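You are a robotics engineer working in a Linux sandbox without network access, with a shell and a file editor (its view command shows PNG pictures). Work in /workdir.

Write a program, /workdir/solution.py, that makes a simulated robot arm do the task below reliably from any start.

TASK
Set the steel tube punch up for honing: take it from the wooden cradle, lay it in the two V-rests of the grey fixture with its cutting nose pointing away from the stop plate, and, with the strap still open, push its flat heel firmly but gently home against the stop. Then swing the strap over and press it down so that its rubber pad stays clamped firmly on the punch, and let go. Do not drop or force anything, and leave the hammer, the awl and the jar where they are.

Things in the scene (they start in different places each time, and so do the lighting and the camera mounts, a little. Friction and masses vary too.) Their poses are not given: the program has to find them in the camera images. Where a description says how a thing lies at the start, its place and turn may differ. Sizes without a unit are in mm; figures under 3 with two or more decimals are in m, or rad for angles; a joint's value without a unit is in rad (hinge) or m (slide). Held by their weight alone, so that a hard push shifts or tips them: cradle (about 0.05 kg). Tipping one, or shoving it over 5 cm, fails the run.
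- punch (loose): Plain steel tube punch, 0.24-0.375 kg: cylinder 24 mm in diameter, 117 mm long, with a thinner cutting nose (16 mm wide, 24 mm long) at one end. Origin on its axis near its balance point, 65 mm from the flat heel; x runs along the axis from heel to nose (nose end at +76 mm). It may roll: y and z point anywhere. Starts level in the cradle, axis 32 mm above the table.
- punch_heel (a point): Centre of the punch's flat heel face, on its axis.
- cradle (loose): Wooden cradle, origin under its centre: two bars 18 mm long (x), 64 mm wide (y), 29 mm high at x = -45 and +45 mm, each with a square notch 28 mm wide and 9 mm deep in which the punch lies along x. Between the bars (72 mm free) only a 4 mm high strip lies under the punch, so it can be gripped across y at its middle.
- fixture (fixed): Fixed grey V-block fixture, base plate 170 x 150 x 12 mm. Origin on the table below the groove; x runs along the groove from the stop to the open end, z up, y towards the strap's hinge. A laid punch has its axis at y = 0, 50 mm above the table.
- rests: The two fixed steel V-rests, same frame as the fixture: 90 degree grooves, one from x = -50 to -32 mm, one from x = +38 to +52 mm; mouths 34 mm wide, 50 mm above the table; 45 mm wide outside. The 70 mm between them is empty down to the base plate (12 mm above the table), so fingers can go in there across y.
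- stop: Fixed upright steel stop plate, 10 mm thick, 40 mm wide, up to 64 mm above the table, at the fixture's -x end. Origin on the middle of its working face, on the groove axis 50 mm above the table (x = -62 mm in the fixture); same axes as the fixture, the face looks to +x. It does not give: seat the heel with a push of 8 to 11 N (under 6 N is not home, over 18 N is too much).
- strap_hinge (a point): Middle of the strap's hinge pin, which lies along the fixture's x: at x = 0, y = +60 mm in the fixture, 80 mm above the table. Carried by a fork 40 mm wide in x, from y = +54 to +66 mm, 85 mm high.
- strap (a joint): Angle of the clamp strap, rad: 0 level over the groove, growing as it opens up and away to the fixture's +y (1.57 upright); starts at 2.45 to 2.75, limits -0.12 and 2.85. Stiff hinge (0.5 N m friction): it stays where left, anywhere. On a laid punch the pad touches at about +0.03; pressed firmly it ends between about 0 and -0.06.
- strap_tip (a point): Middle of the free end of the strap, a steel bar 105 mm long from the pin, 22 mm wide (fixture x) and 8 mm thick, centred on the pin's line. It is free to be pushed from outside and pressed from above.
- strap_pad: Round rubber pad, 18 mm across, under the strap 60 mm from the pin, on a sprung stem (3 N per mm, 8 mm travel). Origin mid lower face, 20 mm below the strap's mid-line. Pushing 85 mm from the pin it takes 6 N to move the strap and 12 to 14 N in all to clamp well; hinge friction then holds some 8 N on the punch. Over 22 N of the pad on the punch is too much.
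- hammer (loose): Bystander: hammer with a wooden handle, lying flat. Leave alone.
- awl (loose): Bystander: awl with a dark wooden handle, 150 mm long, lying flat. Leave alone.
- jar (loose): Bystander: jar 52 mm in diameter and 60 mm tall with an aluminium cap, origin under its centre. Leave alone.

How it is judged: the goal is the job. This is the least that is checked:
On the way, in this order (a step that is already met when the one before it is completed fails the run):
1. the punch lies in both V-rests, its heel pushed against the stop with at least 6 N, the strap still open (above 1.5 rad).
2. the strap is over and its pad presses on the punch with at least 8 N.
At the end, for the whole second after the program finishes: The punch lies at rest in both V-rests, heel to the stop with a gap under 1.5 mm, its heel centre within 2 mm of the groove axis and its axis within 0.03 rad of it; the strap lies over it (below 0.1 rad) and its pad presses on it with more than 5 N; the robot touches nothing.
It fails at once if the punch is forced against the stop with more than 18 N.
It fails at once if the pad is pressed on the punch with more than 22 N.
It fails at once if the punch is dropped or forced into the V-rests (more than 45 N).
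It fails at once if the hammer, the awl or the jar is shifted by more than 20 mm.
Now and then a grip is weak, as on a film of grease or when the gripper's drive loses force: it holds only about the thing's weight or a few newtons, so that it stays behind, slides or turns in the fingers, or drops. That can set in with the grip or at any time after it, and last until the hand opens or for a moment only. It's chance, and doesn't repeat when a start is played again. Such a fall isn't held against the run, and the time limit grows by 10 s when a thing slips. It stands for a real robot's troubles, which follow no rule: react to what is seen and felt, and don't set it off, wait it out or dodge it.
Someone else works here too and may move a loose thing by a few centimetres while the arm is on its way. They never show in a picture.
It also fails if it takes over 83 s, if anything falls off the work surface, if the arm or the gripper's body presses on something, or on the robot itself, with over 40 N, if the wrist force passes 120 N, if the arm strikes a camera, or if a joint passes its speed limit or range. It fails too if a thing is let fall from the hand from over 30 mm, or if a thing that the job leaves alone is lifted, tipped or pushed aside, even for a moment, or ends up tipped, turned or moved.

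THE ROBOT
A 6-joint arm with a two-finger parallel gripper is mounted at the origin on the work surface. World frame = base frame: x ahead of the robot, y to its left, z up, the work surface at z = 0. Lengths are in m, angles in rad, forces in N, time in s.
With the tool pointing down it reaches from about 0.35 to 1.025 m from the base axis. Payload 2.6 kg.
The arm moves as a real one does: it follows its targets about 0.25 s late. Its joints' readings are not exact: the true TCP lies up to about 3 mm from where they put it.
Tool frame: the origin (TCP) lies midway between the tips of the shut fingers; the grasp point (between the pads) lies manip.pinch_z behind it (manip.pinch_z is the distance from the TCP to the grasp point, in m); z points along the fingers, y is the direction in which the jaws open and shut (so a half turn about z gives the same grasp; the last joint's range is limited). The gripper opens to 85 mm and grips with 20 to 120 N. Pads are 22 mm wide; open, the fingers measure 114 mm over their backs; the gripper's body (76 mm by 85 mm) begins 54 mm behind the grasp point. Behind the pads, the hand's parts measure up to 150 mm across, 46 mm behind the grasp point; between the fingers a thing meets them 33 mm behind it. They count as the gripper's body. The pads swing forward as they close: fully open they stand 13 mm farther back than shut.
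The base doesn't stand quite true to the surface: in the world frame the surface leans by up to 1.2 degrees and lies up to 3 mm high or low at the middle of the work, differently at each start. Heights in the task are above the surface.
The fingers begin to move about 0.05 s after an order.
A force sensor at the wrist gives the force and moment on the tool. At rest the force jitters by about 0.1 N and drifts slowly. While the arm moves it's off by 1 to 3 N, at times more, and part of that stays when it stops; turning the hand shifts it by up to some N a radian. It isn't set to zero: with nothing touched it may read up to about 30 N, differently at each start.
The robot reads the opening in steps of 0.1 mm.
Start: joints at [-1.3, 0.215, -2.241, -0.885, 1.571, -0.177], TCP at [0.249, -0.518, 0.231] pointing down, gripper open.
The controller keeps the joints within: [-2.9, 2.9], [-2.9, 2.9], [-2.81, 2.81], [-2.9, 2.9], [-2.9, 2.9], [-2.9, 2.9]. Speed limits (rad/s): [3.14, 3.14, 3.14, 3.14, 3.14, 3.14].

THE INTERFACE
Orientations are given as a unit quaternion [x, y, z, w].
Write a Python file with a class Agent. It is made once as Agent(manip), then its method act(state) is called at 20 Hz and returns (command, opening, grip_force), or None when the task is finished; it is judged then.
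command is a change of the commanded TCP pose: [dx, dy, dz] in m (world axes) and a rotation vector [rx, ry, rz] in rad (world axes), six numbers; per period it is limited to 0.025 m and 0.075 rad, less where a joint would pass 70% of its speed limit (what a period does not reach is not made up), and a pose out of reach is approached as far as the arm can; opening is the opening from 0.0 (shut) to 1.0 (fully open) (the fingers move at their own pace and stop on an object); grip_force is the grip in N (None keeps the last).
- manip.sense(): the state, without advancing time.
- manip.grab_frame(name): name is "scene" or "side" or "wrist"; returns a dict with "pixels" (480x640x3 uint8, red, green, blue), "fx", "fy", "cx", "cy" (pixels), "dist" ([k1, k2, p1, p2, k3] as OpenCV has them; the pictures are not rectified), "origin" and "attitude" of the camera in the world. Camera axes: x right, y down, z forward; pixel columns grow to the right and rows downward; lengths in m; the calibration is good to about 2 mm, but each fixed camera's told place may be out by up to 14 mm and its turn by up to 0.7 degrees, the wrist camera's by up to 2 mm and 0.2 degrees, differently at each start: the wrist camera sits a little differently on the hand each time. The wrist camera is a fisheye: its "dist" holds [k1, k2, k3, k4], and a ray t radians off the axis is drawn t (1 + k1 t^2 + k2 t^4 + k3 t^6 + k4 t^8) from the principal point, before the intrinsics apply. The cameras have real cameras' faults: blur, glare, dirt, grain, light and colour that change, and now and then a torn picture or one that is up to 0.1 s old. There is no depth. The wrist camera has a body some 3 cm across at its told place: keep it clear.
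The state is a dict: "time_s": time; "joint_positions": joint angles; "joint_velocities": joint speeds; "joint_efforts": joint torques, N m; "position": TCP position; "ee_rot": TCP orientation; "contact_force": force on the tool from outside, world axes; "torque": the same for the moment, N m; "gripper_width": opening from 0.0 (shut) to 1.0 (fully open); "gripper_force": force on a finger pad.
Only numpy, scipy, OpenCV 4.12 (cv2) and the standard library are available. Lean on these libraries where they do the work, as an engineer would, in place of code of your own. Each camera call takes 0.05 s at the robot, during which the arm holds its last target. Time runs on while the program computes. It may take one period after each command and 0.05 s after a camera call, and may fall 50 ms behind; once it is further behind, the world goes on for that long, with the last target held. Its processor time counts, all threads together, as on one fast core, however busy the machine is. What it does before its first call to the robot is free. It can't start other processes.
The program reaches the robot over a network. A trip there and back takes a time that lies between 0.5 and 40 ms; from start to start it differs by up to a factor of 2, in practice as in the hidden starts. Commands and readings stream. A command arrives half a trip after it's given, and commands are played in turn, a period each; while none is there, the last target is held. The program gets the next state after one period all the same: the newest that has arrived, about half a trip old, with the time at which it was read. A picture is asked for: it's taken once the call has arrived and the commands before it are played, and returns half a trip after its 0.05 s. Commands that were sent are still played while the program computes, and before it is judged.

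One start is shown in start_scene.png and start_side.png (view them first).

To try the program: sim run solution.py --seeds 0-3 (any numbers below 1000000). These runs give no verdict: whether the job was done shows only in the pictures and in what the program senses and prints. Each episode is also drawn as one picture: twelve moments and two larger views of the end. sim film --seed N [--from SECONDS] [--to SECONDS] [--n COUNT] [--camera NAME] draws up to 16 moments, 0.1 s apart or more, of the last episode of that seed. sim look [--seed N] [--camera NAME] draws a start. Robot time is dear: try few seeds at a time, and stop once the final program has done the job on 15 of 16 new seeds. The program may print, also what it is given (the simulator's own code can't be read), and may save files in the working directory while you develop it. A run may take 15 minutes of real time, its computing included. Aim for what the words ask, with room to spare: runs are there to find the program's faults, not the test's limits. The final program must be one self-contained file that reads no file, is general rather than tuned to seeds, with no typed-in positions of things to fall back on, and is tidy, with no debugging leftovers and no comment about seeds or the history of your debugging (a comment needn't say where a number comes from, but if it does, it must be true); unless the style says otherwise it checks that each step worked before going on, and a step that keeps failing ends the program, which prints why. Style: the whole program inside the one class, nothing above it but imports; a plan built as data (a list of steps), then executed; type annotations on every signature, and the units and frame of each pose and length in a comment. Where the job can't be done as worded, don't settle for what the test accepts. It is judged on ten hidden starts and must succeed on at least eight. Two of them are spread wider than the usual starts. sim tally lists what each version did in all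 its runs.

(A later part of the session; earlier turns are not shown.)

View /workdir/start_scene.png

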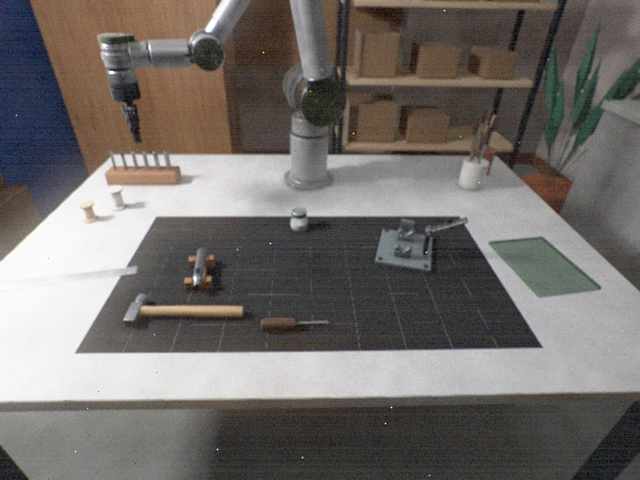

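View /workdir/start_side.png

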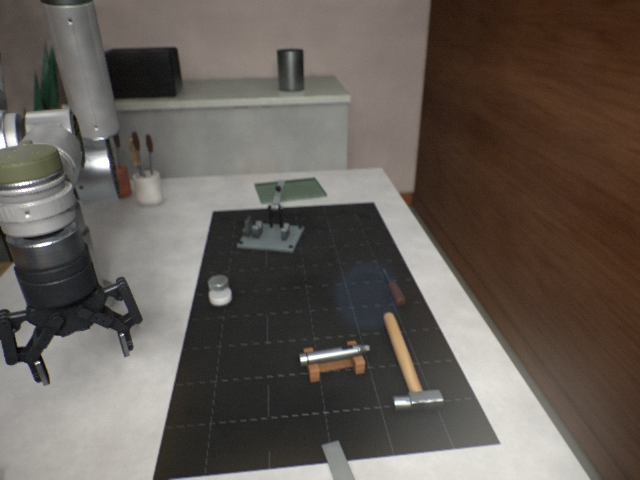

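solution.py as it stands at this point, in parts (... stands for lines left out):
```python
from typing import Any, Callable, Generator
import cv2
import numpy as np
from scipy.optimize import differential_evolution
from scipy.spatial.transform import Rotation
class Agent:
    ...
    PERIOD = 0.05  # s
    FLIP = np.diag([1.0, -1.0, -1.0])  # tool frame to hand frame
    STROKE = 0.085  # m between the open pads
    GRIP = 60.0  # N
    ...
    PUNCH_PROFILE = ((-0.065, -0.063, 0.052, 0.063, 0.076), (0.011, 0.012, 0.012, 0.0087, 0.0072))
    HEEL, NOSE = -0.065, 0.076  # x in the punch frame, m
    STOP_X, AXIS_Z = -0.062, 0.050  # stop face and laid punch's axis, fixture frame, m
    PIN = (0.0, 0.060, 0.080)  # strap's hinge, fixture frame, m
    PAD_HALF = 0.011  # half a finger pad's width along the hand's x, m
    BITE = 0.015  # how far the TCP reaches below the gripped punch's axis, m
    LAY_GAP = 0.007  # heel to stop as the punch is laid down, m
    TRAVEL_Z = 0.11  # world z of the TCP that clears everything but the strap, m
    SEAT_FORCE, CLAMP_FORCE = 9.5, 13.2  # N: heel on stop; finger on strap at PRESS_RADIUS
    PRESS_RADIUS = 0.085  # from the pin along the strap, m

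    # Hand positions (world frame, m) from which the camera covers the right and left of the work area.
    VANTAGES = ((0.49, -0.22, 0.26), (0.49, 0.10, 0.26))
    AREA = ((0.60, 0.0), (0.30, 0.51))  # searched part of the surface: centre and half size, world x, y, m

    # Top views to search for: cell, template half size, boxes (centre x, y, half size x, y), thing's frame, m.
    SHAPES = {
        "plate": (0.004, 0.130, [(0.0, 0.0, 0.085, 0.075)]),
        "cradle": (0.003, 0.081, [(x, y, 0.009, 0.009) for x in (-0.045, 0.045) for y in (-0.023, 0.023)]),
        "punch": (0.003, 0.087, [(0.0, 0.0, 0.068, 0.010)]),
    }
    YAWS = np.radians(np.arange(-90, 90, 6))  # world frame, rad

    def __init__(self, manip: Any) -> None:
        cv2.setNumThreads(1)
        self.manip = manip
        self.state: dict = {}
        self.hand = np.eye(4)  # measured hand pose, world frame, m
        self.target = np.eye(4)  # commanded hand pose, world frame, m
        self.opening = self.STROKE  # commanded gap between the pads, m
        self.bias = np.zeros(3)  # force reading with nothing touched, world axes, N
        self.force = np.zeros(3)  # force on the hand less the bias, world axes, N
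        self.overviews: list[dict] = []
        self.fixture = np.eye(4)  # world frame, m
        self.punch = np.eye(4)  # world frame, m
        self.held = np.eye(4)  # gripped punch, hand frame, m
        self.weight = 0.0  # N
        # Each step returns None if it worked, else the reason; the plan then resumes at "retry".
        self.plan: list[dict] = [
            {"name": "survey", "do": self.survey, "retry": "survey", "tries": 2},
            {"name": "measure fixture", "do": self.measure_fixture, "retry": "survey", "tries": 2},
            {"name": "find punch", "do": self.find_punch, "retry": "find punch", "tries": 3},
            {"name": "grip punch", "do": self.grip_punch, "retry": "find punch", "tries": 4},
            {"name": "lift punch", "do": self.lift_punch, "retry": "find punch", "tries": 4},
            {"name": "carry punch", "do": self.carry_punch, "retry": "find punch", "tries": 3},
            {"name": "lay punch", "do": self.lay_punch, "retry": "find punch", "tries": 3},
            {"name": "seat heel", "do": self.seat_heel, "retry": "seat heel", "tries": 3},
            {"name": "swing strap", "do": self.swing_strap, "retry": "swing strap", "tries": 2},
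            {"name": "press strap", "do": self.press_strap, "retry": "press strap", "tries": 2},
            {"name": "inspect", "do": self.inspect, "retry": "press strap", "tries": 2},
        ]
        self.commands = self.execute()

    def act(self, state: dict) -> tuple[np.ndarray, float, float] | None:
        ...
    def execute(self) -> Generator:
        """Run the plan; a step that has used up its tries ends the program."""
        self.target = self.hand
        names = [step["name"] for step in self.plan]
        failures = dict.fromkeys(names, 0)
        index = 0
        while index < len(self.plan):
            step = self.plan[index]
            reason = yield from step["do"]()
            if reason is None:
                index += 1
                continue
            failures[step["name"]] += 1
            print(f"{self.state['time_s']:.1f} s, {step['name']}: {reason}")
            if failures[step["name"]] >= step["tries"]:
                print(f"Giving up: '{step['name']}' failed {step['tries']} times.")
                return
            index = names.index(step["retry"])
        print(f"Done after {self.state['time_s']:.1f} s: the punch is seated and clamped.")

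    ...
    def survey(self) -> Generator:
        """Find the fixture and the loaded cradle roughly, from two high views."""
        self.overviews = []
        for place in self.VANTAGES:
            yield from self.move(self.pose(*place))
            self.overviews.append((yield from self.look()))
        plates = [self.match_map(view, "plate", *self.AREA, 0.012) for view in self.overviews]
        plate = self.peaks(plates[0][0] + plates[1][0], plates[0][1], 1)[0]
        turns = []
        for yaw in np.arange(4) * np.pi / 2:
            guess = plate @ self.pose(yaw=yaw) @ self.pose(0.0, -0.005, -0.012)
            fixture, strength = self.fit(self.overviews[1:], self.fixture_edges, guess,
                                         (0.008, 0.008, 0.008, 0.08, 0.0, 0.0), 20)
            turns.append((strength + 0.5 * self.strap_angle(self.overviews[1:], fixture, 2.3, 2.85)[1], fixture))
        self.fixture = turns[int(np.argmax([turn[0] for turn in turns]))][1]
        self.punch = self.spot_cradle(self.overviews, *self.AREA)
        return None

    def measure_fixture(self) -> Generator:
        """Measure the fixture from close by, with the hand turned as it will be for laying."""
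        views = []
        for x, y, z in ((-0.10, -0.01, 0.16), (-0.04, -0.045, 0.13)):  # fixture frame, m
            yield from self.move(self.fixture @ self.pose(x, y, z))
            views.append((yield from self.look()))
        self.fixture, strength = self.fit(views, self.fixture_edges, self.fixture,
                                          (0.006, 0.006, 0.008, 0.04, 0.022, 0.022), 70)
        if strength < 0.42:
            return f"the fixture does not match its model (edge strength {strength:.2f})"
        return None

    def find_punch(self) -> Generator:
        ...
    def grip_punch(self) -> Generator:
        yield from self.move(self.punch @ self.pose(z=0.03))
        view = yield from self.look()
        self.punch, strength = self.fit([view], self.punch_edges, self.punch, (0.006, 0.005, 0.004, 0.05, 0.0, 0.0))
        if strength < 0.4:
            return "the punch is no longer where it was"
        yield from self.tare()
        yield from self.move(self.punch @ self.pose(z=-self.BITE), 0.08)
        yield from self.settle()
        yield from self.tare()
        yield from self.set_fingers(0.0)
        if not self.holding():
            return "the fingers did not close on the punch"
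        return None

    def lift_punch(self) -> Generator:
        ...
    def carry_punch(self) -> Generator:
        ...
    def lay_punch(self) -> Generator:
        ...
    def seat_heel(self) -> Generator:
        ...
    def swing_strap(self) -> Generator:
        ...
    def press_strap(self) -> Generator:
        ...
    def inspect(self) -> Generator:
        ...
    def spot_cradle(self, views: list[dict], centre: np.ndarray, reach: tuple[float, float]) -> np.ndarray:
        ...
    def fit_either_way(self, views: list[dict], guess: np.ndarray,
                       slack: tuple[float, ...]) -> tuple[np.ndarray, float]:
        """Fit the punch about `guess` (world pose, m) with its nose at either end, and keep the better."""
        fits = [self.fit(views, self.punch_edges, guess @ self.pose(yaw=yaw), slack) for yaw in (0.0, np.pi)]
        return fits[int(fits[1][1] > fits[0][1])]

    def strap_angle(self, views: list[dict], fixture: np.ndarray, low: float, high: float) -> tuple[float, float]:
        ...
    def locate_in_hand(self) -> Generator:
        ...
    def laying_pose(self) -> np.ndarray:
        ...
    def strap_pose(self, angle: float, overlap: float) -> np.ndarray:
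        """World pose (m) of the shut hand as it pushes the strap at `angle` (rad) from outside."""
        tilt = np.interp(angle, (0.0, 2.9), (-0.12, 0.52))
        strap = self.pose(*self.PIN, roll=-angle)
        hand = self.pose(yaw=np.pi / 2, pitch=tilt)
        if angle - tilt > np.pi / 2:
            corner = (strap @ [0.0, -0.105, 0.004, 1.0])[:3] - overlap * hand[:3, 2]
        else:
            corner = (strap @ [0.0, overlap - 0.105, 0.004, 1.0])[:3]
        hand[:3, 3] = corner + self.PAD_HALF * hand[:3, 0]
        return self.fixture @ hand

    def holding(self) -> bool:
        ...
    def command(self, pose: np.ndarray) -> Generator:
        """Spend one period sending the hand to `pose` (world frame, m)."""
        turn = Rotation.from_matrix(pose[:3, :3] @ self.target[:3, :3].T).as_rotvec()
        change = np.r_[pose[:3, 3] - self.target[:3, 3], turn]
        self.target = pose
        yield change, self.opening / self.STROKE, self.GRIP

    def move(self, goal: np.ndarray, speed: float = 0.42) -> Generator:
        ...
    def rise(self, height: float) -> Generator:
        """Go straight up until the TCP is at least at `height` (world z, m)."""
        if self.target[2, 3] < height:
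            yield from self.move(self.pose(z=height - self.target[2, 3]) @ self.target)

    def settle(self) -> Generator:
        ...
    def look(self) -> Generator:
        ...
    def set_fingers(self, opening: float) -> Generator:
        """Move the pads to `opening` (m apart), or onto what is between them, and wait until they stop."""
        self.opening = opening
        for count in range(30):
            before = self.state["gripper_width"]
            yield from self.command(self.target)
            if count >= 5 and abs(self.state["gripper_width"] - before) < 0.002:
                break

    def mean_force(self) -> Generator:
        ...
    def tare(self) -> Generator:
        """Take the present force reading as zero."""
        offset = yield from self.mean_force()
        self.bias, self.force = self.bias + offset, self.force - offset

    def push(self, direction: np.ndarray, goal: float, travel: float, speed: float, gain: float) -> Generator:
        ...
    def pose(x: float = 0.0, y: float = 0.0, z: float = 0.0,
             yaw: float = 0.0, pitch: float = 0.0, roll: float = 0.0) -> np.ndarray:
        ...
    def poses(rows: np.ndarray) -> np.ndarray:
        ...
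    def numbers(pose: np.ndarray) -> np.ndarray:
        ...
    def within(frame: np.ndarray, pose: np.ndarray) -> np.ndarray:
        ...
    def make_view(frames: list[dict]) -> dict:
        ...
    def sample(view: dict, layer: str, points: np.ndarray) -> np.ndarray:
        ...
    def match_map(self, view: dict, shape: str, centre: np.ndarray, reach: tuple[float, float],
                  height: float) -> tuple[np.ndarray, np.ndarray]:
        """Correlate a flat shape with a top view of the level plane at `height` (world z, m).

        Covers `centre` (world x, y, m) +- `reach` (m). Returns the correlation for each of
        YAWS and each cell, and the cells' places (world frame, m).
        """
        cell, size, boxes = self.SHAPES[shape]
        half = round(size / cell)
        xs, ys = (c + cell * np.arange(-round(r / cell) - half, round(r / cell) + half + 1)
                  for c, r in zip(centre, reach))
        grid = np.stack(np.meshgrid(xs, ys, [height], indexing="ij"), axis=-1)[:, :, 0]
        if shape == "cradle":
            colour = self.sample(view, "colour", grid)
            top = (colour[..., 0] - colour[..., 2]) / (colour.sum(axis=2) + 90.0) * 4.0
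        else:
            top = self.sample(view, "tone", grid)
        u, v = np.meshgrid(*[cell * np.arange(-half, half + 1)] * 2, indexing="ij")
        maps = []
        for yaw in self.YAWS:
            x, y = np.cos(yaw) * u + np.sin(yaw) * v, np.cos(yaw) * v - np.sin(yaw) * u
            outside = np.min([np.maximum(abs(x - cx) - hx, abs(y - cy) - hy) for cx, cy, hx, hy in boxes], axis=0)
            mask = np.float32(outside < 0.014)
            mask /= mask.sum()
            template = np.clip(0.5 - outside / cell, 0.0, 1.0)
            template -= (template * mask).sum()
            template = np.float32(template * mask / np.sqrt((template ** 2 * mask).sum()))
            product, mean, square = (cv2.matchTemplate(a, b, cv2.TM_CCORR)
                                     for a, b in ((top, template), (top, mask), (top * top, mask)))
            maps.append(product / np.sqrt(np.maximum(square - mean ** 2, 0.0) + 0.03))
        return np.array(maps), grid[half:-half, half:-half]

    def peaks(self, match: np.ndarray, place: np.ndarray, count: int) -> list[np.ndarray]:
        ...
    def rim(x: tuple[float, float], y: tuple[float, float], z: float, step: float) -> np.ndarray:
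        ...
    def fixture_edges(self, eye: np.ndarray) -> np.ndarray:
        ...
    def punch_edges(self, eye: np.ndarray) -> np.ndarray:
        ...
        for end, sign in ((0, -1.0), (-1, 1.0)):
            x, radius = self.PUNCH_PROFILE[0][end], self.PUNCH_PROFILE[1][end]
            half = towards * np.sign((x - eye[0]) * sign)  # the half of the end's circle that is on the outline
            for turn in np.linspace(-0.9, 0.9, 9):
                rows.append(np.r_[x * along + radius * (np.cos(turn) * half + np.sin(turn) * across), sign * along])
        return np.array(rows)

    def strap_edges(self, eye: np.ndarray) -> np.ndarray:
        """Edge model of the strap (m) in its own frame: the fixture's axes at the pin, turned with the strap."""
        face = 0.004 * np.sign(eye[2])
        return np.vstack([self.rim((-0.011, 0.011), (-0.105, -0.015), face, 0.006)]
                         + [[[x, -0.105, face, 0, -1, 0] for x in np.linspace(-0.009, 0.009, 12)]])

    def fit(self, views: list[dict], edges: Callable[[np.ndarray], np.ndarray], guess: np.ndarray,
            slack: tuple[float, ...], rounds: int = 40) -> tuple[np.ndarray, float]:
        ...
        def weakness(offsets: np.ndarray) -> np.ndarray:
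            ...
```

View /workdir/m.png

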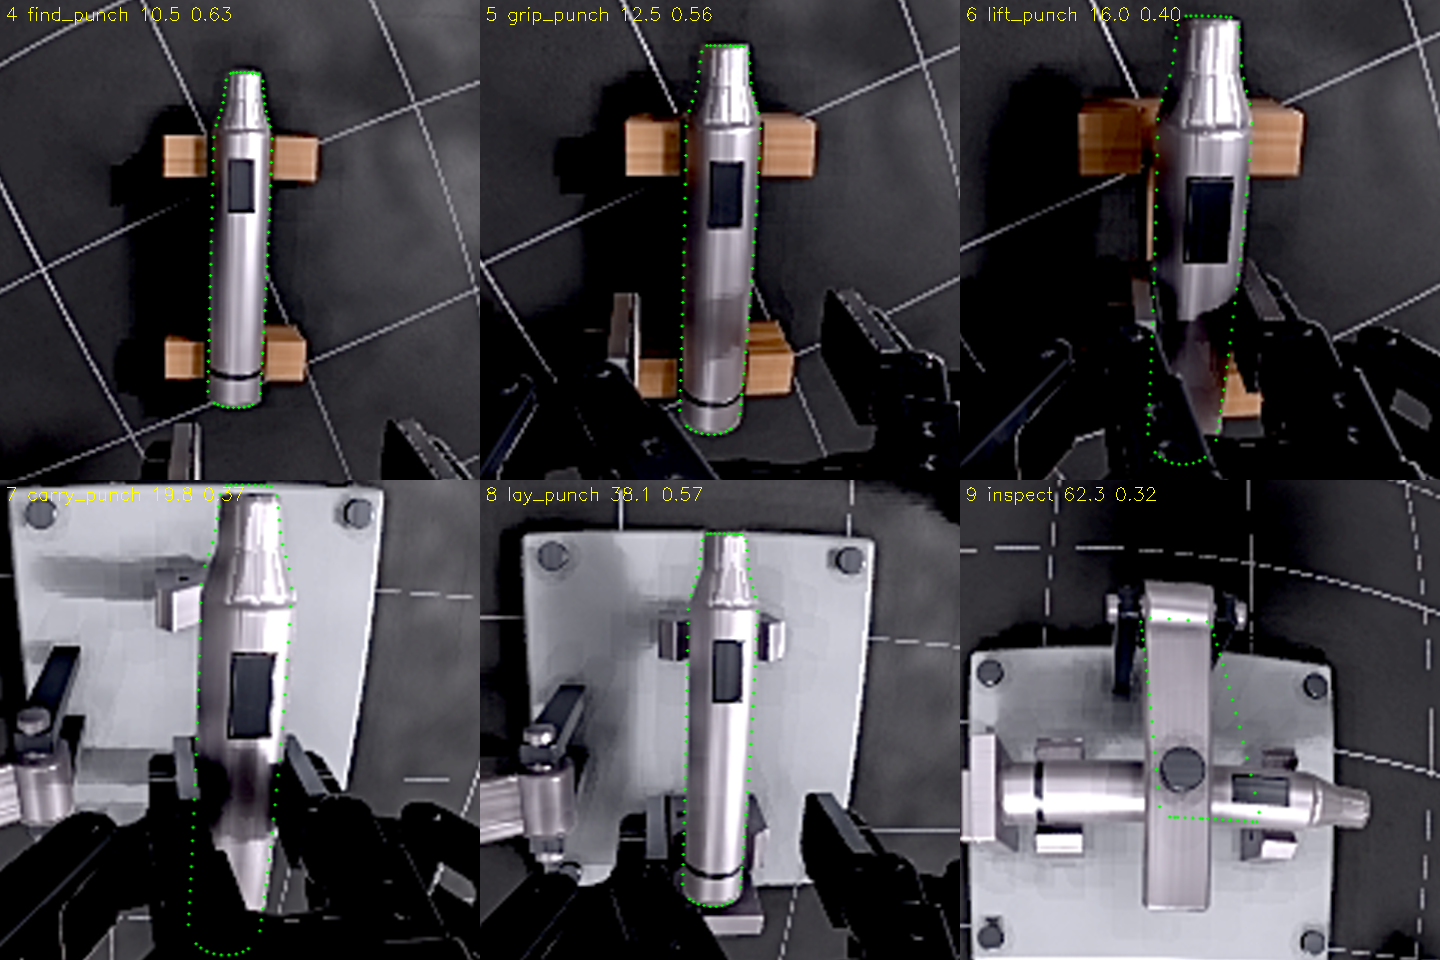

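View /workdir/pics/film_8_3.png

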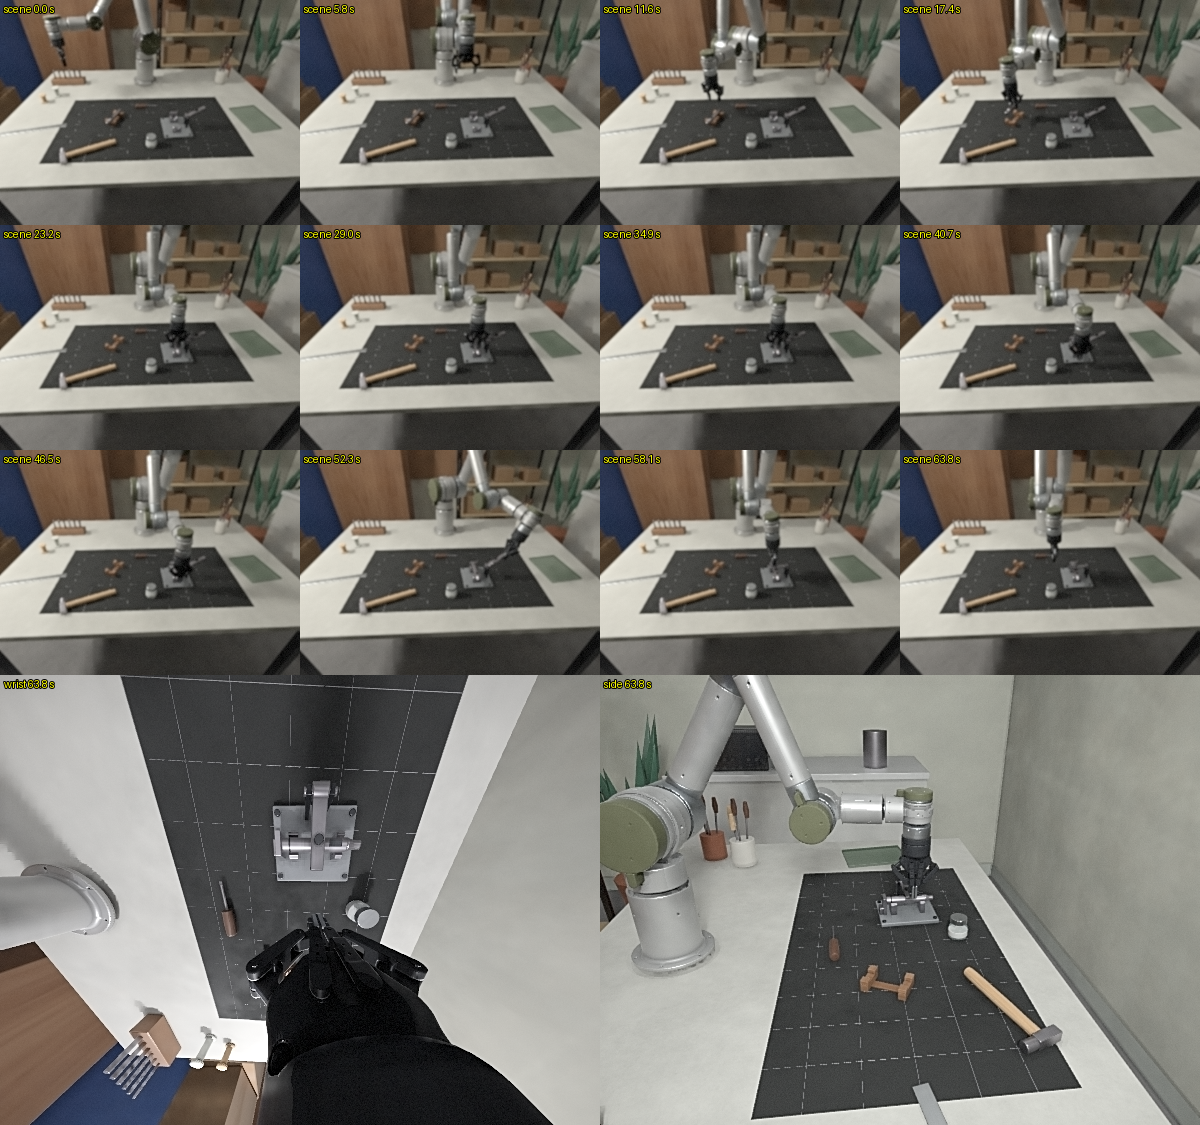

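```bash
cd /workdir; python3 - <<'E'
h=open('head.txt').read()
h=h.replace('''    SEAT_FORCE, CLAMP_FORCE = 9.5, 13.2  # N: heel on stop; finger on strap at PRESS_RADIUS
''','''    SEAT_FORCE = 10.7  # N on the nose, of which friction in the rests takes about 1.3
    CLAMP_FORCE = 13.2  # N on the strap at PRESS_RADIUS
''')
h=h.replace('''        self.weight = 0.0  # N
''','''        self.cradled = True  # whether the punch is thought to lie in its cradle
        self.lost = False  # whether it has to be searched for
''')
a=h.index('        # Each step returns'); b=h.index('        self.commands =')
h=h[:a]+'''        # A step returns None if it worked, else the reason, and the plan resumes at its "retry".
        # It is passed over while its "unless" holds.
        self.plan: list[dict] = [
            {"name": "survey", "do": self.survey, "retry": "survey", "tries": 1},
            {"name": "measure fixture", "do": self.measure_fixture, "retry": "survey", "tries": 3},
            {"name": "find punch", "do": self.find_punch, "retry": "find punch", "tries": 5},
            {"name": "grip punch", "do": self.grip_punch, "retry": "find punch", "tries": 4, "unless": self.in_rests},
            {"name": "lift punch", "do": self.lift_punch, "retry": "find punch", "tries": 4, "unless": self.in_rests},
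            {"name": "carry punch", "do": self.carry_punch, "retry": "find punch", "tries": 3, "unless": self.in_rests},
            {"name": "lay punch", "do": self.lay_punch, "retry": "find punch", "tries": 3, "unless": self.in_rests},
            {"name": "seat heel", "do": self.seat_heel, "retry": "find punch", "tries": 3},
            {"name": "swing strap", "do": self.swing_strap, "retry": "swing strap", "tries": 2},
            {"name": "press strap", "do": self.press_strap, "retry": "press strap", "tries": 3},
            {"name": "inspect", "do": self.inspect, "retry": "inspect", "tries": 2},
        ]
'''+h[b:]
h=h.replace('''            reason = yield from step["do"]()
''','''            reason = None if "unless" in step and step["unless"]() else (yield from step["do"]())
''')
open('head.txt','w').write(h)
v=open('part_vis.txt').read()
v=v.replace('''            top = self.sample(view, "tone", grid)''','''            top = self.sample(view, "change" if shape == "moved punch" else "tone", grid)''')
v=v.replace('''    def strap_edges''','''    def nose_edges(self, eye: np.ndarray) -> np.ndarray:
        """The part of the punch's edge model (punch frame, m) that the fingers do not hide."""
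        model = self.punch_edges(eye)
        return model[model[:, 0] > 0.012]

    def strap_edges''')
open('part_vis.txt','w').write(v)
h=open('head.txt').read()
h=h.replace('''        "punch": (0.003, 0.087, [(0.0, 0.0, 0.068, 0.010)]),
''','''        "punch": (0.003, 0.087, [(0.0, 0.0, 0.068, 0.010)]),
        "moved punch": (0.004, 0.088, [(0.0, 0.0, 0.068, 0.012)]),
''')
open('head.txt','w').write(h)
E
cat > steps.txt <<'E'
    # ------------------------------------------------------------------ steps

    def survey(self) -> Generator:
        """Find the fixture and the loaded cradle roughly, from two high views."""
        self.overviews = yield from self.overlook()
        plates = [self.match_map(view, "plate", *self.AREA, 0.012) for view in self.overviews]
        plate = self.peaks(plates[0][0] + plates[1][0], plates[0][1], 1)[0]
        nearer = self.overviews[1:] if plate[1, 3] > -0.05 else self.overviews[:1]
        fixtures, scores = [], []
        for yaw in np.arange(4) * np.pi / 2:
            guess = plate @ self.pose(yaw=yaw) @ self.pose(0.0, -0.005, -0.012)
            fixture, strength = self.fit(nearer, self.fixture_edges, guess, (0.008, 0.008, 0.008, 0.08, 0.0, 0.0), 20)
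            open_strap = fixture @ self.pose(*self.PIN, roll=-2.6)
            fixtures.append(fixture)
            scores.append(strength + self.fit(nearer, self.strap_edges, open_strap, (0.003, 0, 0, 0, 0, 0.3), 10)[1])
        self.fixture = fixtures[int(np.argmax(scores))]
        self.punch = self.spot_cradle(self.overviews, *self.AREA)
        return None

    def measure_fixture(self) -> Generator:
        """Measure the fixture from close by, with the hand turned as it will be for laying."""
        views = []
        for x, y, z in ((-0.08, -0.01, 0.17), (-0.03, -0.045, 0.13)):  # fixture frame, m
            yield from self.move(self.fixture @ self.pose(x, y, z))
            views.append((yield from self.look()))
        self.fixture, strength = self.fit(views, self.fixture_edges, self.fixture,
                                          (0.006, 0.006, 0.008, 0.04, 0.022, 0.022), 70)
        if strength < 0.42:
            return f"the fixture does not match its model (edge strength {strength:.2f})"
        return None

    def find_punch(self) -> Generator:
        """Hover over the punch and measure it, searching for it first if it is lost."""
        yield from self.rise(self.TRAVEL_Z)
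        if self.lost:
            yield from self.search()
        self.opening = 0.055 if self.cradled else 0.042
        for _ in range(3):
            before = self.punch
            yield from self.move(self.hover(-0.04, -0.01))
            views = [(yield from self.look())]
            if self.cradled:
                guess, slack = self.spot_cradle(views, before[:2, 3], (0.08, 0.08)), (0.02, 0.007, 0.009, 0.1, 0, 0)
            else:
                yield from self.move(self.hover(-0.04, -0.06))
                views.append((yield from self.look()))
                guess, slack = before, (0.02, 0.008, 0.008, 0.1, 0.1, 0.0)
            self.punch, strength = self.fit_either_way(views, guess, slack)
            shift = self.within(before, self.punch)
            self.lost = strength < 0.42
            if self.lost:
                return f"no punch where it was expected (edge strength {strength:.2f})"
            if np.linalg.norm(shift[:2]) < 0.04:
                return None
        return "the punch keeps moving"

    def grip_punch(self) -> Generator:
        """Take a last look from just above the punch, go down over it and close the fingers."""
        yield from self.move(self.punch @ self.pose(z=0.03))
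        view = yield from self.look()
        self.punch, strength = self.fit([view], self.punch_edges, self.punch, (0.006, 0.005, 0.003, 0.05, 0.0, 0.0))
        if strength < 0.38:
            return f"the punch is no longer where it was (edge strength {strength:.2f})"
        yield from self.tare()
        grip = self.punch @ self.pose(z=-self.BITE if self.cradled else -0.009)
        if not (yield from self.move(grip, 0.06 if self.cradled else 0.03, self.bumped)):
            yield from self.move(self.pose(z=0.003) @ self.hand)
            if self.within(self.punch, self.hand)[2] > -0.003:
                return "the fingers met something on the way down"
        yield from self.settle()
        yield from self.tare()
        self.held = np.linalg.inv(self.hand) @ self.punch
        yield from self.set_fingers(0.0)
        if self.dropped():
            yield from self.set_fingers(0.042)
            return "the fingers did not close on the punch"
        return None

    def lift_punch(self) -> Generator:
        """Lift the punch a little, and feel and see that it came along."""
        yield from self.move(self.pose(z=0.016) @ self.target, 0.04)
        trouble = yield from self.check_grip()
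        if trouble is None and self.force[2] > -1.2:
            trouble = "the hand does not feel the punch's weight"
        if trouble is not None:
            yield from self.put_back()
        return trouble

    def carry_punch(self) -> Generator:
        """Bring the punch above the rests, watching the grip all the way."""
        raised = self.pose(z=0.085 - self.target[2, 3]) @ self.target
        for goal in (raised, self.pose(z=0.04) @ self.laying_pose()):
            if not (yield from self.move(goal, 0.25, self.dropped)):
                break
        trouble = yield from self.check_grip()
        if trouble is not None:
            self.lost = self.dropped()
            yield from self.put_back()
        return trouble

    def lay_punch(self) -> Generator:
        """Lower the punch until the rests carry it, let go, and see that it lies in them."""
        yield from self.move(self.pose(z=0.016) @ self.laying_pose(), 0.08)
        yield from self.settle()
        yield from self.tare()
        yield from self.lower(self.laying_pose())
        print("laid", self.force, self.within(self.fixture, self.hand @ self.held))
        yield from self.let_go()
        yield from self.move(self.pose(z=0.06) @ self.target, 0.2)
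        self.cradled = False
        self.lost = not (yield from self.see_in_rests())
        return "the punch is not seen lying in the rests" if self.lost else None

    def seat_heel(self) -> Generator:
        """Push the nose with the side of the shut fingers until the heel is firmly on the stop."""
        self.opening = 0.0
        along, up = self.fixture[:3, 0], self.fixture[:3, 2]
        home = self.STOP_X - self.HEEL + self.NOSE + self.PAD_HALF  # hand's x when seated, fixture frame, m
        start = self.fixture @ self.pose(home + max(self.heel_gap(), 0.0) + 0.009, 0.0, self.AXIS_Z - 0.010)
        yield from self.move(self.pose(z=0.05) @ start)
        yield from self.move(start, 0.1, self.bumped)
        yield from self.settle()
        yield from self.tare()
        force = np.zeros(3)  # smoothed, world axes, N
        while force @ along < self.SEAT_FORCE - 0.4:
            to_go = self.within(self.fixture, self.target)[0] - home
            if to_go < -0.010:
                break
            loaded = force @ along > 2.5
            speed = 0.008 if to_go > 0.004 and not loaded else np.clip(
                0.00025 * (self.SEAT_FORCE - force @ along), 0.0003, 0.002)
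            # The arm gives upwards under this load, so the finger also bears down to keep the nose from lifting.
            sink = 0.7 * speed + 0.0004 * (1.5 - force @ up) if loaded else 0.0
            yield from self.command(self.pose(*(-self.PERIOD * (speed * along + sink * up))) @ self.target)
            force += 0.6 * (self.force - force)
        push = (yield from self.mean_force()) @ along
        short = self.within(self.fixture, self.hand)[0] - home
        print("seated", push, self.force @ self.fixture[:3, :3], short)
        yield from self.move(self.target @ self.pose(x=0.012), 0.04)
        yield from self.rise(self.TRAVEL_Z)
        if push < 9.0 or abs(short) > 0.006:
            return f"the push ended at {push:.1f} N, {short * 1000:.1f} mm from home"
        return None

    def swing_strap(self) -> Generator:
        """Get the shut fingers under the open strap's tip and sweep it over until it is nearly down."""
        start = self.swinging_pose(2.92)
        above = self.pose(z=0.21 - start[2, 3]) @ start
        yield from self.rise(0.19)
        yield from self.move(above)
        yield from self.move(start, 0.2)
        yield from self.tare()
        felt = []
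        for angle in np.linspace(2.92, 0.13, 76):
            yield from self.command(self.swinging_pose(angle))
            felt.append(np.linalg.norm(self.force))
            if felt[-1] > 30.0:
                yield from self.move(self.hand @ self.pose(0.01, 0.0, 0.04), 0.1)
                return "the strap jams"
        yield from self.settle()
        yield from self.move(self.pose(z=0.015) @ self.target, 0.1)
        print("swung", np.round(felt[::5], 1), max(felt))
        if np.median(felt[-30:]) < 2.5:
            return "the strap was not felt on the fingers"
        return None

    def press_strap(self) -> Generator:
        """Press the strap down with the edge of the fingertips until the pad is well sprung."""
        up = self.fixture[:3, 2]

        def pressing_pose(height: float) -> np.ndarray:
            """World pose (m) of the hand, leaning to the hinge, with its lowest edge `height` (m) over the pin."""
            edge = self.pose(0.0, self.PIN[1] - self.PRESS_RADIUS, self.PIN[2] + height, np.pi / 2, 0.15)
            return self.fixture @ edge @ self.pose(x=-self.PAD_HALF)

        yield from self.move(pressing_pose(0.036))
        yield from self.settle()
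        yield from self.tare()
        yield from self.move(pressing_pose(0.009), 0.035)
        force, depth = 0.0, 0.0
        while force < self.CLAMP_FORCE - 0.3 and depth < 0.025:
            step = np.clip(0.001 * (self.CLAMP_FORCE - force), 0.0007, 0.005) * self.PERIOD
            yield from self.command(self.pose(*(-step * up)) @ self.target)
            force, depth = force + 0.6 * (self.force @ up - force), depth + step
        force = (yield from self.mean_force()) @ up
        edge = self.within(self.fixture, self.hand @ self.pose(x=self.PAD_HALF))
        angle = (edge[2] - self.PIN[2] - 0.004) / self.PRESS_RADIUS
        print("pressed", force, self.force @ self.fixture[:3, :3], edge, angle)
        yield from self.move(self.pose(z=0.04) @ self.target, 0.06)
        if force < 12.0 or not -0.11 < angle < 0.05:
            return f"the press ended at {force:.1f} N with the strap at {angle:.2f} rad"
        return None

    def inspect(self) -> Generator:
        """From clear of everything, see that the punch is still in the rests with its heel at the stop."""
        yield from self.move(self.fixture @ self.pose(-0.005, -0.10, 0.125, np.pi / 2))
        if not (yield from self.see_in_rests()) or self.heel_gap() > 0.003:
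            return "the punch is not seen seated under the strap"
        return None

    # ------------------------------------------------------------------ handling the punch

    def check_grip(self) -> Generator:
        """Measure how the punch sits in the fingers; return what is wrong with that, or None."""
        view = yield from self.look()
        if self.dropped():
            return "the punch slipped out of the fingers"
        expected = self.hand @ self.held
        punch, strength = self.fit([view], self.nose_edges, expected, (0.025, 0.004, 0.0, 0.0, 0.0, 0.0))
        # One view tells depth and pitch poorly, so a change in them counts only if it fits clearly better.
        turned, turned_strength = self.fit([view], self.nose_edges, punch, (0.012, 0.001, 0.008, 0.0, 0.6, 0.0), 50)
        if turned_strength > strength + 0.12:
            punch, strength = turned, turned_strength
        self.held = np.linalg.inv(self.hand) @ punch
        x, _, z, _, pitch, _ = self.numbers(self.held)
        print("held", self.numbers(self.held), self.force)
        if strength < 0.3 or not -0.014 < x < 0.022 or abs(pitch) > 0.3:
            return f"the punch sits badly in the fingers ({x * 1000:.0f} mm along, pitched {pitch:.2f} rad)"
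        return None

    def put_back(self) -> Generator:
        """Set a badly held punch down where it was taken from, and open the hand."""
        if not self.dropped():
            place = self.punch @ self.pose(-self.held[0, 3], 0.0, -self.held[2, 3])
            yield from self.move(self.pose(z=self.target[2, 3] - place[2, 3]) @ place, 0.25)
            yield from self.settle()
            yield from self.tare()
            yield from self.lower(place)
        yield from self.let_go()

    def lower(self, goal: np.ndarray) -> Generator:
        """Go straight down until the held punch is carried from below, expected at hand pose `goal` (world, m)."""
        while self.force[2] < 5.0 and self.target[2, 3] > goal[2, 3] - 0.008 and not self.dropped():
            speed = 0.012 if self.target[2, 3] > goal[2, 3] + 0.003 and self.force[2] < 1.5 else 0.004
            yield from self.command(self.pose(z=-speed * self.PERIOD) @ self.target)

    def let_go(self) -> Generator:
        """Ease the fingers off the punch, opening only as far as the fixture leaves room for."""
        for self.opening in np.linspace(0.021, 0.030, 6):
            yield from self.command(self.target)
        yield from self.set_fingers(0.040)

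    def dropped(self) -> bool:
        """Whether the gap between the pads shows that they are not on the punch's body."""
        return not 0.018 < self.state["gripper_width"] * self.STROKE < 0.028

    def bumped(self) -> bool:
        """Whether something presses on the hand from below."""
        return self.force[2] > 5.0

    # ------------------------------------------------------------------ where things are

    def overlook(self) -> Generator:
        """Return a view from each of the VANTAGES."""
        self.opening = self.STROKE
        yield from self.rise(0.19)
        views = []
        for place in self.VANTAGES:
            yield from self.move(self.pose(*place))
            views.append((yield from self.look()))
        return views

    def search(self) -> Generator:
        """Look for the punch everywhere: in the cradle, and wherever the scene has changed since the survey."""
        views = yield from self.overlook()
        for view, earlier in zip(views, self.overviews):
            change = view["tone"] - earlier["tone"]
            view["change"] = 2.0 * np.abs(change - cv2.GaussianBlur(change, (0, 0), 25.0))
        fits = [self.fit_either_way(views, self.spot_cradle(views, *self.AREA), (0.02, 0.007, 0.009, 0.1, 0, 0))]
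        for height in (0.014, 0.045):  # world z, m: on the surface or the plate, and on the rests
            maps = [self.match_map(view, "moved punch", *self.AREA, height) for view in views]
            for guess in self.peaks(maps[0][0] + maps[1][0], maps[0][1], 2):
                fits.append(self.fit_either_way(views, guess, (0.02, 0.01, 0.016, 0.12, 0.3, 0.0)))
        best = int(np.argmax([strength for _, strength in fits]))
        self.punch = fits[best][0]
        self.cradled = np.linalg.norm(self.within(fits[0][0], self.punch)[1:3]) < 0.008

    def spot_cradle(self, views: list[dict], centre: np.ndarray, reach: tuple[float, float]) -> np.ndarray:
        """Rough world pose (m) of the punch as a bright bar between the cradle's four wooden cheeks.

        The search covers `centre` (world x, y, m) +- `reach` (m).
        """
        match = 0.0
        for view in views:
            wood, places = self.match_map(view, "cradle", centre, reach, 0.030)
            steel, _ = self.match_map(view, "punch", centre, reach, 0.030)
            match = match + np.maximum(wood, 0.0) * np.maximum(steel, 0.0)
        return self.peaks(match, places, 1)[0]

    def fit_either_way(self, views: list[dict], guess: np.ndarray,
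                       slack: tuple[float, ...]) -> tuple[np.ndarray, float]:
        """Fit the punch about `guess` (world pose, m) with its nose at either end, and keep the better."""
        fits = [self.fit(views, self.punch_edges, guess @ self.pose(yaw=yaw), slack) for yaw in (0.0, np.pi)]
        return fits[int(fits[1][1] > fits[0][1])]

    def see_in_rests(self) -> Generator:
        """Measure the punch about the groove, and return whether it lies there."""
        view = yield from self.look()
        self.punch, strength = self.fit([view], self.punch_edges, self.laid_pose(),
                                        (0.016, 0.006, 0.0, 0.07, 0.0, 0.0))
        print("seen", self.within(self.fixture, self.punch), self.heel_gap(), strength)
        return strength > 0.33 and self.in_rests()

    def in_rests(self) -> bool:
        """Whether the punch, as last measured, lies in both rests with its nose away from the stop."""
        _, y, z, yaw, pitch, _ = self.within(self.laid_pose(), self.punch)
        return abs(y) < 0.004 and abs(z) < 0.005 and max(abs(yaw), abs(pitch)) < 0.06 and -0.004 < self.heel_gap() < 0.026

    def heel_gap(self) -> float:
        """Distance (m) along the groove from the stop to the heel, as last measured."""
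        return self.within(self.fixture, self.punch)[0] + self.HEEL - self.STOP_X

    def laid_pose(self) -> np.ndarray:
        """World pose (m) of the punch in the rests, LAY_GAP short of the stop."""
        return self.fixture @ self.pose(self.STOP_X + self.LAY_GAP - self.HEEL, 0.0, self.AXIS_Z)

    def laying_pose(self) -> np.ndarray:
        """World pose (m) of the hand that puts the held punch at the laid pose."""
        x, y, z, _, pitch, _ = self.numbers(self.held)
        return self.laid_pose() @ np.linalg.inv(self.pose(x, y, z, pitch=pitch))

    def hover(self, along: float, across: float) -> np.ndarray:
        """World pose (m) of the hand at travel height, `along` and `across` (m) from the punch.

        The hand faces away from the robot, whichever way the nose is thought to point.
        """
        x, y, _, yaw = self.numbers(self.punch)[:4]
        return self.pose(x, y, self.TRAVEL_Z, (yaw + np.pi / 2) % np.pi - np.pi / 2) @ self.pose(along, across)

    def swinging_pose(self, angle: float) -> np.ndarray:
        """World pose (m) of the shut hand as it pushes the strap at `angle` (rad) from outside.

        The side of the pads leads the strap's tip until the two are parallel; from there on
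        the pads' lower corner bears on the strap's outer face.
        """
        tilt = np.interp(angle, (0.0, 2.9), (-0.12, 0.52))
        strap = self.pose(*self.PIN, roll=-angle)  # fixture frame, m; the bar runs along its -y
        hand = self.pose(yaw=np.pi / 2, pitch=tilt)
        overlap = 0.017  # of fingers and strap, m
        if angle - tilt > np.pi / 2:
            corner = (strap @ [0.0, -0.105, 0.004, 1.0])[:3] - overlap * hand[:3, 2]
        else:
            corner = (strap @ [0.0, overlap - 0.105, 0.004, 1.0])[:3]
        hand[:3, 3] = corner + self.PAD_HALF * hand[:3, 0]
        return self.fixture @ hand

    # ------------------------------------------------------------------ motion

    def command(self, pose: np.ndarray) -> Generator:
        """Spend one period sending the hand to `pose` (world frame, m)."""
        turn = Rotation.from_matrix(pose[:3, :3] @ self.target[:3, :3].T).as_rotvec()
        change = np.r_[pose[:3, 3] - self.target[:3, 3], turn]
        self.target = pose
        yield change, self.opening / self.STROKE, self.GRIP

    def move(self, goal: np.ndarray, speed: float = 0.42, stop: Callable[[], bool] | None = None) -> Generator:
        """Ease the hand along a line to `goal` (world pose, m) at up to `speed` (m/s); False if `stop` cut it short."""
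        start = self.numbers(self.target)
        span = self.numbers(goal) - start
        length, turn = np.linalg.norm(span[:3]), np.linalg.norm(span[3:])
        duration = max(1.5 * length / speed, 1.5 * turn / 1.3, np.sqrt(6.0 * length / 1.5), 0.1)
        for part in np.linspace(0.0, 1.0, int(np.ceil(duration / self.PERIOD)) + 1)[1:]:
            yield from self.command(self.pose(*(start + span * part ** 2 * (3.0 - 2.0 * part))))
            if stop is not None and stop():
                return False
        return True

    def rise(self, height: float) -> Generator:
        """Go straight up until the TCP is at least at `height` (world z, m)."""
        if self.target[2, 3] < height:
            yield from self.move(self.pose(z=height - self.target[2, 3]) @ self.target)

    def settle(self) -> Generator:
        """Wait for the arm to stand still."""
        for count in range(25):
            before = self.hand
            yield from self.command(self.target)
            change = self.within(before, self.hand)
            if count >= 6 and np.linalg.norm(change[:3]) < 0.0002 and np.linalg.norm(change[3:]) < 0.001:
                break

    def look(self) -> Generator:
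        """Come to rest in free space and return a wrist view."""
        yield from self.settle()
        error = self.within(self.target, self.hand)
        if np.linalg.norm(error[:3]) > 0.003 or np.linalg.norm(error[3:]) > 0.008:
            self.target = self.hand  # commands are changes only, so any that were cut short are made good here
        view = self.make_view([self.manip.grab_frame("wrist") for _ in range(3)])
        yield from self.command(self.target)
        return view

    def set_fingers(self, opening: float) -> Generator:
        """Move the pads to `opening` (m apart), or onto what is between them, and wait until they stop."""
        self.opening = opening
        for count in range(30):
            before = self.state["gripper_width"]
            yield from self.command(self.target)
            if count >= 4 and abs(self.state["gripper_width"] - before) < 0.002:
                break

    def mean_force(self) -> Generator:
        """Hold the target and return the mean force on the hand (world axes, N)."""
        readings = []
        for _ in range(5):
            yield from self.command(self.target)
            readings.append(self.force)
        return np.mean(readings, axis=0)

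    def tare(self) -> Generator:
        """Take the present force reading as zero."""
        offset = yield from self.mean_force()
        self.bias, self.force = self.bias + offset, self.force - offset

E
cat head.txt steps.txt part_poses.txt part_vis.txt > solution.py; python3 build.py; python3 -c "import dev" && sim run dev.py --seeds 5-7 | grep -v "fit strap\|fit fixture_edges \[.\] "
```

```text
seed 5: ran (55.55 s, 1.54 s of it while the program computed)
  peaks (forces smoothed over 0.04 s; joint_speed as a share of its limit): {'wrist_N': 33.81, 'joint_speed': 0.26}
  printed:
    [0.0] > survey
    [4.3] > measure_fixture
        fit fixture_edges [2, 3] [ 0.5765  0.0912 -0.0033 -0.1242  0.0082  0.014 ] 0.667
    [8.2] > find_punch
        fit punch_edges [4] [ 0.5066 -0.3676  0.0212 -0.5626  0.      0.    ] 0.577
        fit punch_edges [4] [ 0.5165 -0.3727  0.0251  2.6087  0.      0.    ] 0.561
    [10.7] > grip_punch
        fit punch_edges [5] [ 0.5081 -0.3663  0.0228 -0.5799  0.      0.    ] 0.474
    [14.8] > lift_punch
        fit nose_edges [6] [ 0.5075 -0.3678  0.0385 -0.5799  0.0004 -0.0005] 0.52
        fit nose_edges [6] [ 0.5072 -0.3682  0.0365 -0.5799  0.0238 -0.0005] 0.529
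    held [-0.0005 -0.0007  0.0136  0.0001  0.0051  0.0005] [ 0.0334  0.0783 -2.7522]
    [16.0] > carry_punch
        fit nose_edges [7] [ 0.5868  0.0877  0.0878 -0.1247  0.0034  0.0136] 0.487
        fit nose_edges [7] [ 0.5867  0.0868  0.0844 -0.1241  0.0455  0.0136] 0.506
    held [-0.0005 -0.0008  0.0136  0.0001  0.0051  0.0005] [-0.2438 -1.3422 -2.356 ]
    [20.0] > lay_punch
    laid [-0.1233  4.1409  5.663 ] [ 0.0109 -0.0001  0.0532  0.0008 -0.0069  0.0023]
        fit punch_edges [8] [ 0.5864  0.0899  0.0466 -0.1276  0.0082  0.014 ] 0.512
    seen [ 0.0097  0.0006  0.05   -0.0034  0.      0.    ] 0.006650936259289364 0.5121178030967712
    [24.7] > seat_heel
    seated 10.417223755726882 [10.3896 -0.961   1.5086] 0.0005370266375704646
    [37.8] > swing_strap
    swung [ 6.3  7.3 11.2 11.1 10.4 11.5 10.9 13.  12.1  9.6  7.9  7.5  4.7  4.3  5.   5.6] 13.046780195290674
    [46.1] > press_strap
    pressed 13.093863143342874 [-1.9855 -6.4242 13.1336] [ 0.0023 -0.0278  0.0827  1.5689  0.1505 -0.0064] -0.01564028475426418
    [52.9] > inspect
        fit punch_edges [9] [ 0.5817  0.0918  0.0467 -0.1278  0.0082  0.014 ] 0.473
    seen [ 0.0047  0.002   0.05   -0.0036  0.      0.    ] 0.0017013145640203398 0.47303396463394165
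    Done after 54.2 s: the punch is seated and clamped.
    LOG /workdir/data/r_2.03_-10.57.pk
seed 6: ran (53.98 s, 1.57 s of it while the program computed)
  peaks (forces smoothed over 0.04 s; joint_speed as a share of its limit): {'wrist_N': 15.33, 'joint_speed': 0.3}
  printed:
    [0.0] > survey
    [4.2] > measure_fixture
        fit fixture_edges [2, 3] [ 0.5581  0.135   0.0024 -0.0683  0.0219 -0.0034] 0.613
    [8.1] > find_punch
        fit punch_edges [4] [ 0.5149 -0.2393  0.0334  0.084   0.      0.    ] 0.643
        fit punch_edges [4] [ 0.524  -0.2383  0.036  -3.0609  0.      0.    ] 0.564
    [10.3] > grip_punch
        fit punch_edges [5] [ 0.515  -0.239   0.0364  0.0832  0.      0.    ] 0.591
    [14.5] > lift_punch
        fit nose_edges [6] [ 0.5165 -0.2402  0.052   0.0832  0.0002  0.0002] 0.511
        fit nose_edges [6] [ 0.5164 -0.2407  0.0524  0.0832  0.0526  0.0002] 0.523
    held [ 0.0011 -0.0002  0.0136 -0.0001  0.0053  0.0007] [ 0.1061  0.2441 -2.4335]
    [15.7] > carry_punch
        fit nose_edges [7] [ 0.5688  0.1325  0.0933 -0.0686  0.0171 -0.0044] 0.391
        fit nose_edges [7] [ 0.5691  0.1315  0.0895 -0.0687  0.0392 -0.0044] 0.411
    held [ 0.0005 -0.0006  0.0136 -0.0001  0.0053  0.0007] [ 0.2497  0.5708 -2.4558]
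    [19.2] > lay_punch
    laid [-0.1653  3.7809  6.0019] [ 0.011  -0.      0.0535  0.0009 -0.007   0.0027]
        fit punch_edges [8] [ 0.5689  0.1344  0.0521 -0.07    0.0219 -0.0034] 0.434
    seen [ 0.0098 -0.      0.05   -0.0017  0.      0.    ] 0.0067568492038394545 0.4343244135379791
    [23.9] > seat_heel
    seated 10.37527923962767 [10.2851 -0.2284  1.2425] 0.0018416349607824622
    [35.9] > swing_strap
    swung [0.4 0.9 0.9 5.5 6.1 5.9 6.9 9.1 7.6 7.8 8.5 7.5 7.5 7.4 6.8 6.3] 9.109064958041886
    [44.2] > press_strap
    pressed 13.086454409584231 [-4.1696 -6.5864 13.049 ] [ 0.0018 -0.0276  0.0798  1.5696  0.1499 -0.0051] -0.049177166309653506
    [51.4] > inspect
        fit punch_edges [9] [ 0.5628  0.1346  0.0523 -0.0718  0.0219 -0.0035] 0.48
    seen [ 0.0037 -0.0003  0.05   -0.0035  0.      0.    ] 0.0006673202221931795 0.47978535294532776
    Done after 52.7 s: the punch is seated and clamped.
    LOG /workdir/data/r_-4.67_11.99.pk
seed 7: ran (53.82 s, 1.4 s of it while the program computed)
  peaks (forces smoothed over 0.04 s; joint_speed as a share of its limit): {'wrist_N': 14.5, 'joint_speed': 0.27}
  printed:
    [0.0] > survey
    [4.4] > measure_fixture
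        fit fixture_edges [2, 3] [ 0.5026  0.2163  0.0014 -0.1552 -0.0097  0.0159] 0.644
    [8.6] > find_punch
        fit punch_edges [4] [ 0.4898 -0.2433  0.0255 -0.174   0.      0.    ] 0.618
        fit punch_edges [4] [ 0.5    -0.2444  0.0276  2.9789  0.      0.    ] 0.574
    [10.9] > grip_punch
        fit punch_edges [5] [ 0.4907 -0.2425  0.0285 -0.1677  0.      0.    ] 0.541
    [14.9] > lift_punch
        fit nose_edges [6] [ 0.4907 -0.2407  0.0441 -0.1676  0.0003  0.0002] 0.511
        fit nose_edges [6] [ 0.4914 -0.2404  0.0462 -0.1676 -0.0338  0.0002] 0.537
    held [-0.0007  0.0012  0.0147 -0.0014  0.0003 -0.0001] [-0.0632  0.2243 -2.7566]
    [16.1] > carry_punch
        fit nose_edges [7] [ 0.513   0.2135  0.0916 -0.1554 -0.0098  0.0159] 0.391
        fit nose_edges [7] [ 0.5129  0.2128  0.0901 -0.1542  0.0684  0.0159] 0.401
    held [ 0.0001  0.0005  0.0147 -0.0014  0.0003 -0.0001] [-0.0165  0.2519 -3.0814]
    [20.0] > lay_punch
    laid [-0.6035  1.9754  5.5091] [ 0.0108  0.0013  0.0528  0.0001 -0.0016  0.0024]
        fit punch_edges [8] [ 0.512   0.2147  0.0515 -0.1532 -0.0097  0.0159] 0.493
    seen [0.01   0.0007 0.05   0.0021 0.     0.    ] 0.007027758787087002 0.4925304055213928
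    [24.6] > seat_heel
    seated 10.387315861533443 [10.4459 -1.8112  1.5287] 0.0019222844460094202
    [36.3] > swing_strap
    swung [0.6 1.6 1.2 7.5 5.  6.  6.1 6.5 6.2 7.8 7.5 6.8 6.5 6.8 6.2 7.4] 8.30332072778869
    [45.1] > press_strap
    pressed 13.121088035478515 [-2.3759 -7.4442 13.1425] [ 0.0013 -0.0255  0.0822  1.5714  0.1537 -0.0031] -0.02134039081085251
    [51.2] > inspect
        fit punch_edges [9] [ 0.5066  0.2141  0.0515 -0.1591 -0.0096  0.016 ] 0.423
    seen [ 0.0047 -0.0008  0.05   -0.0038  0.      0.    ] 0.0017201288112245194 0.42332687973976135
    Done after 52.5 s: the punch is seated and clamped.
    LOG /workdir/data/r_2.52_-8.42.pk
seed 5 drawn, picture: /workdir/pics/film_11_5.png
seed 6 drawn, picture: /workdir/pics/film_11_6.png
seed 7 drawn, picture: /workdir/pics/film_11_7.png
3 run
```

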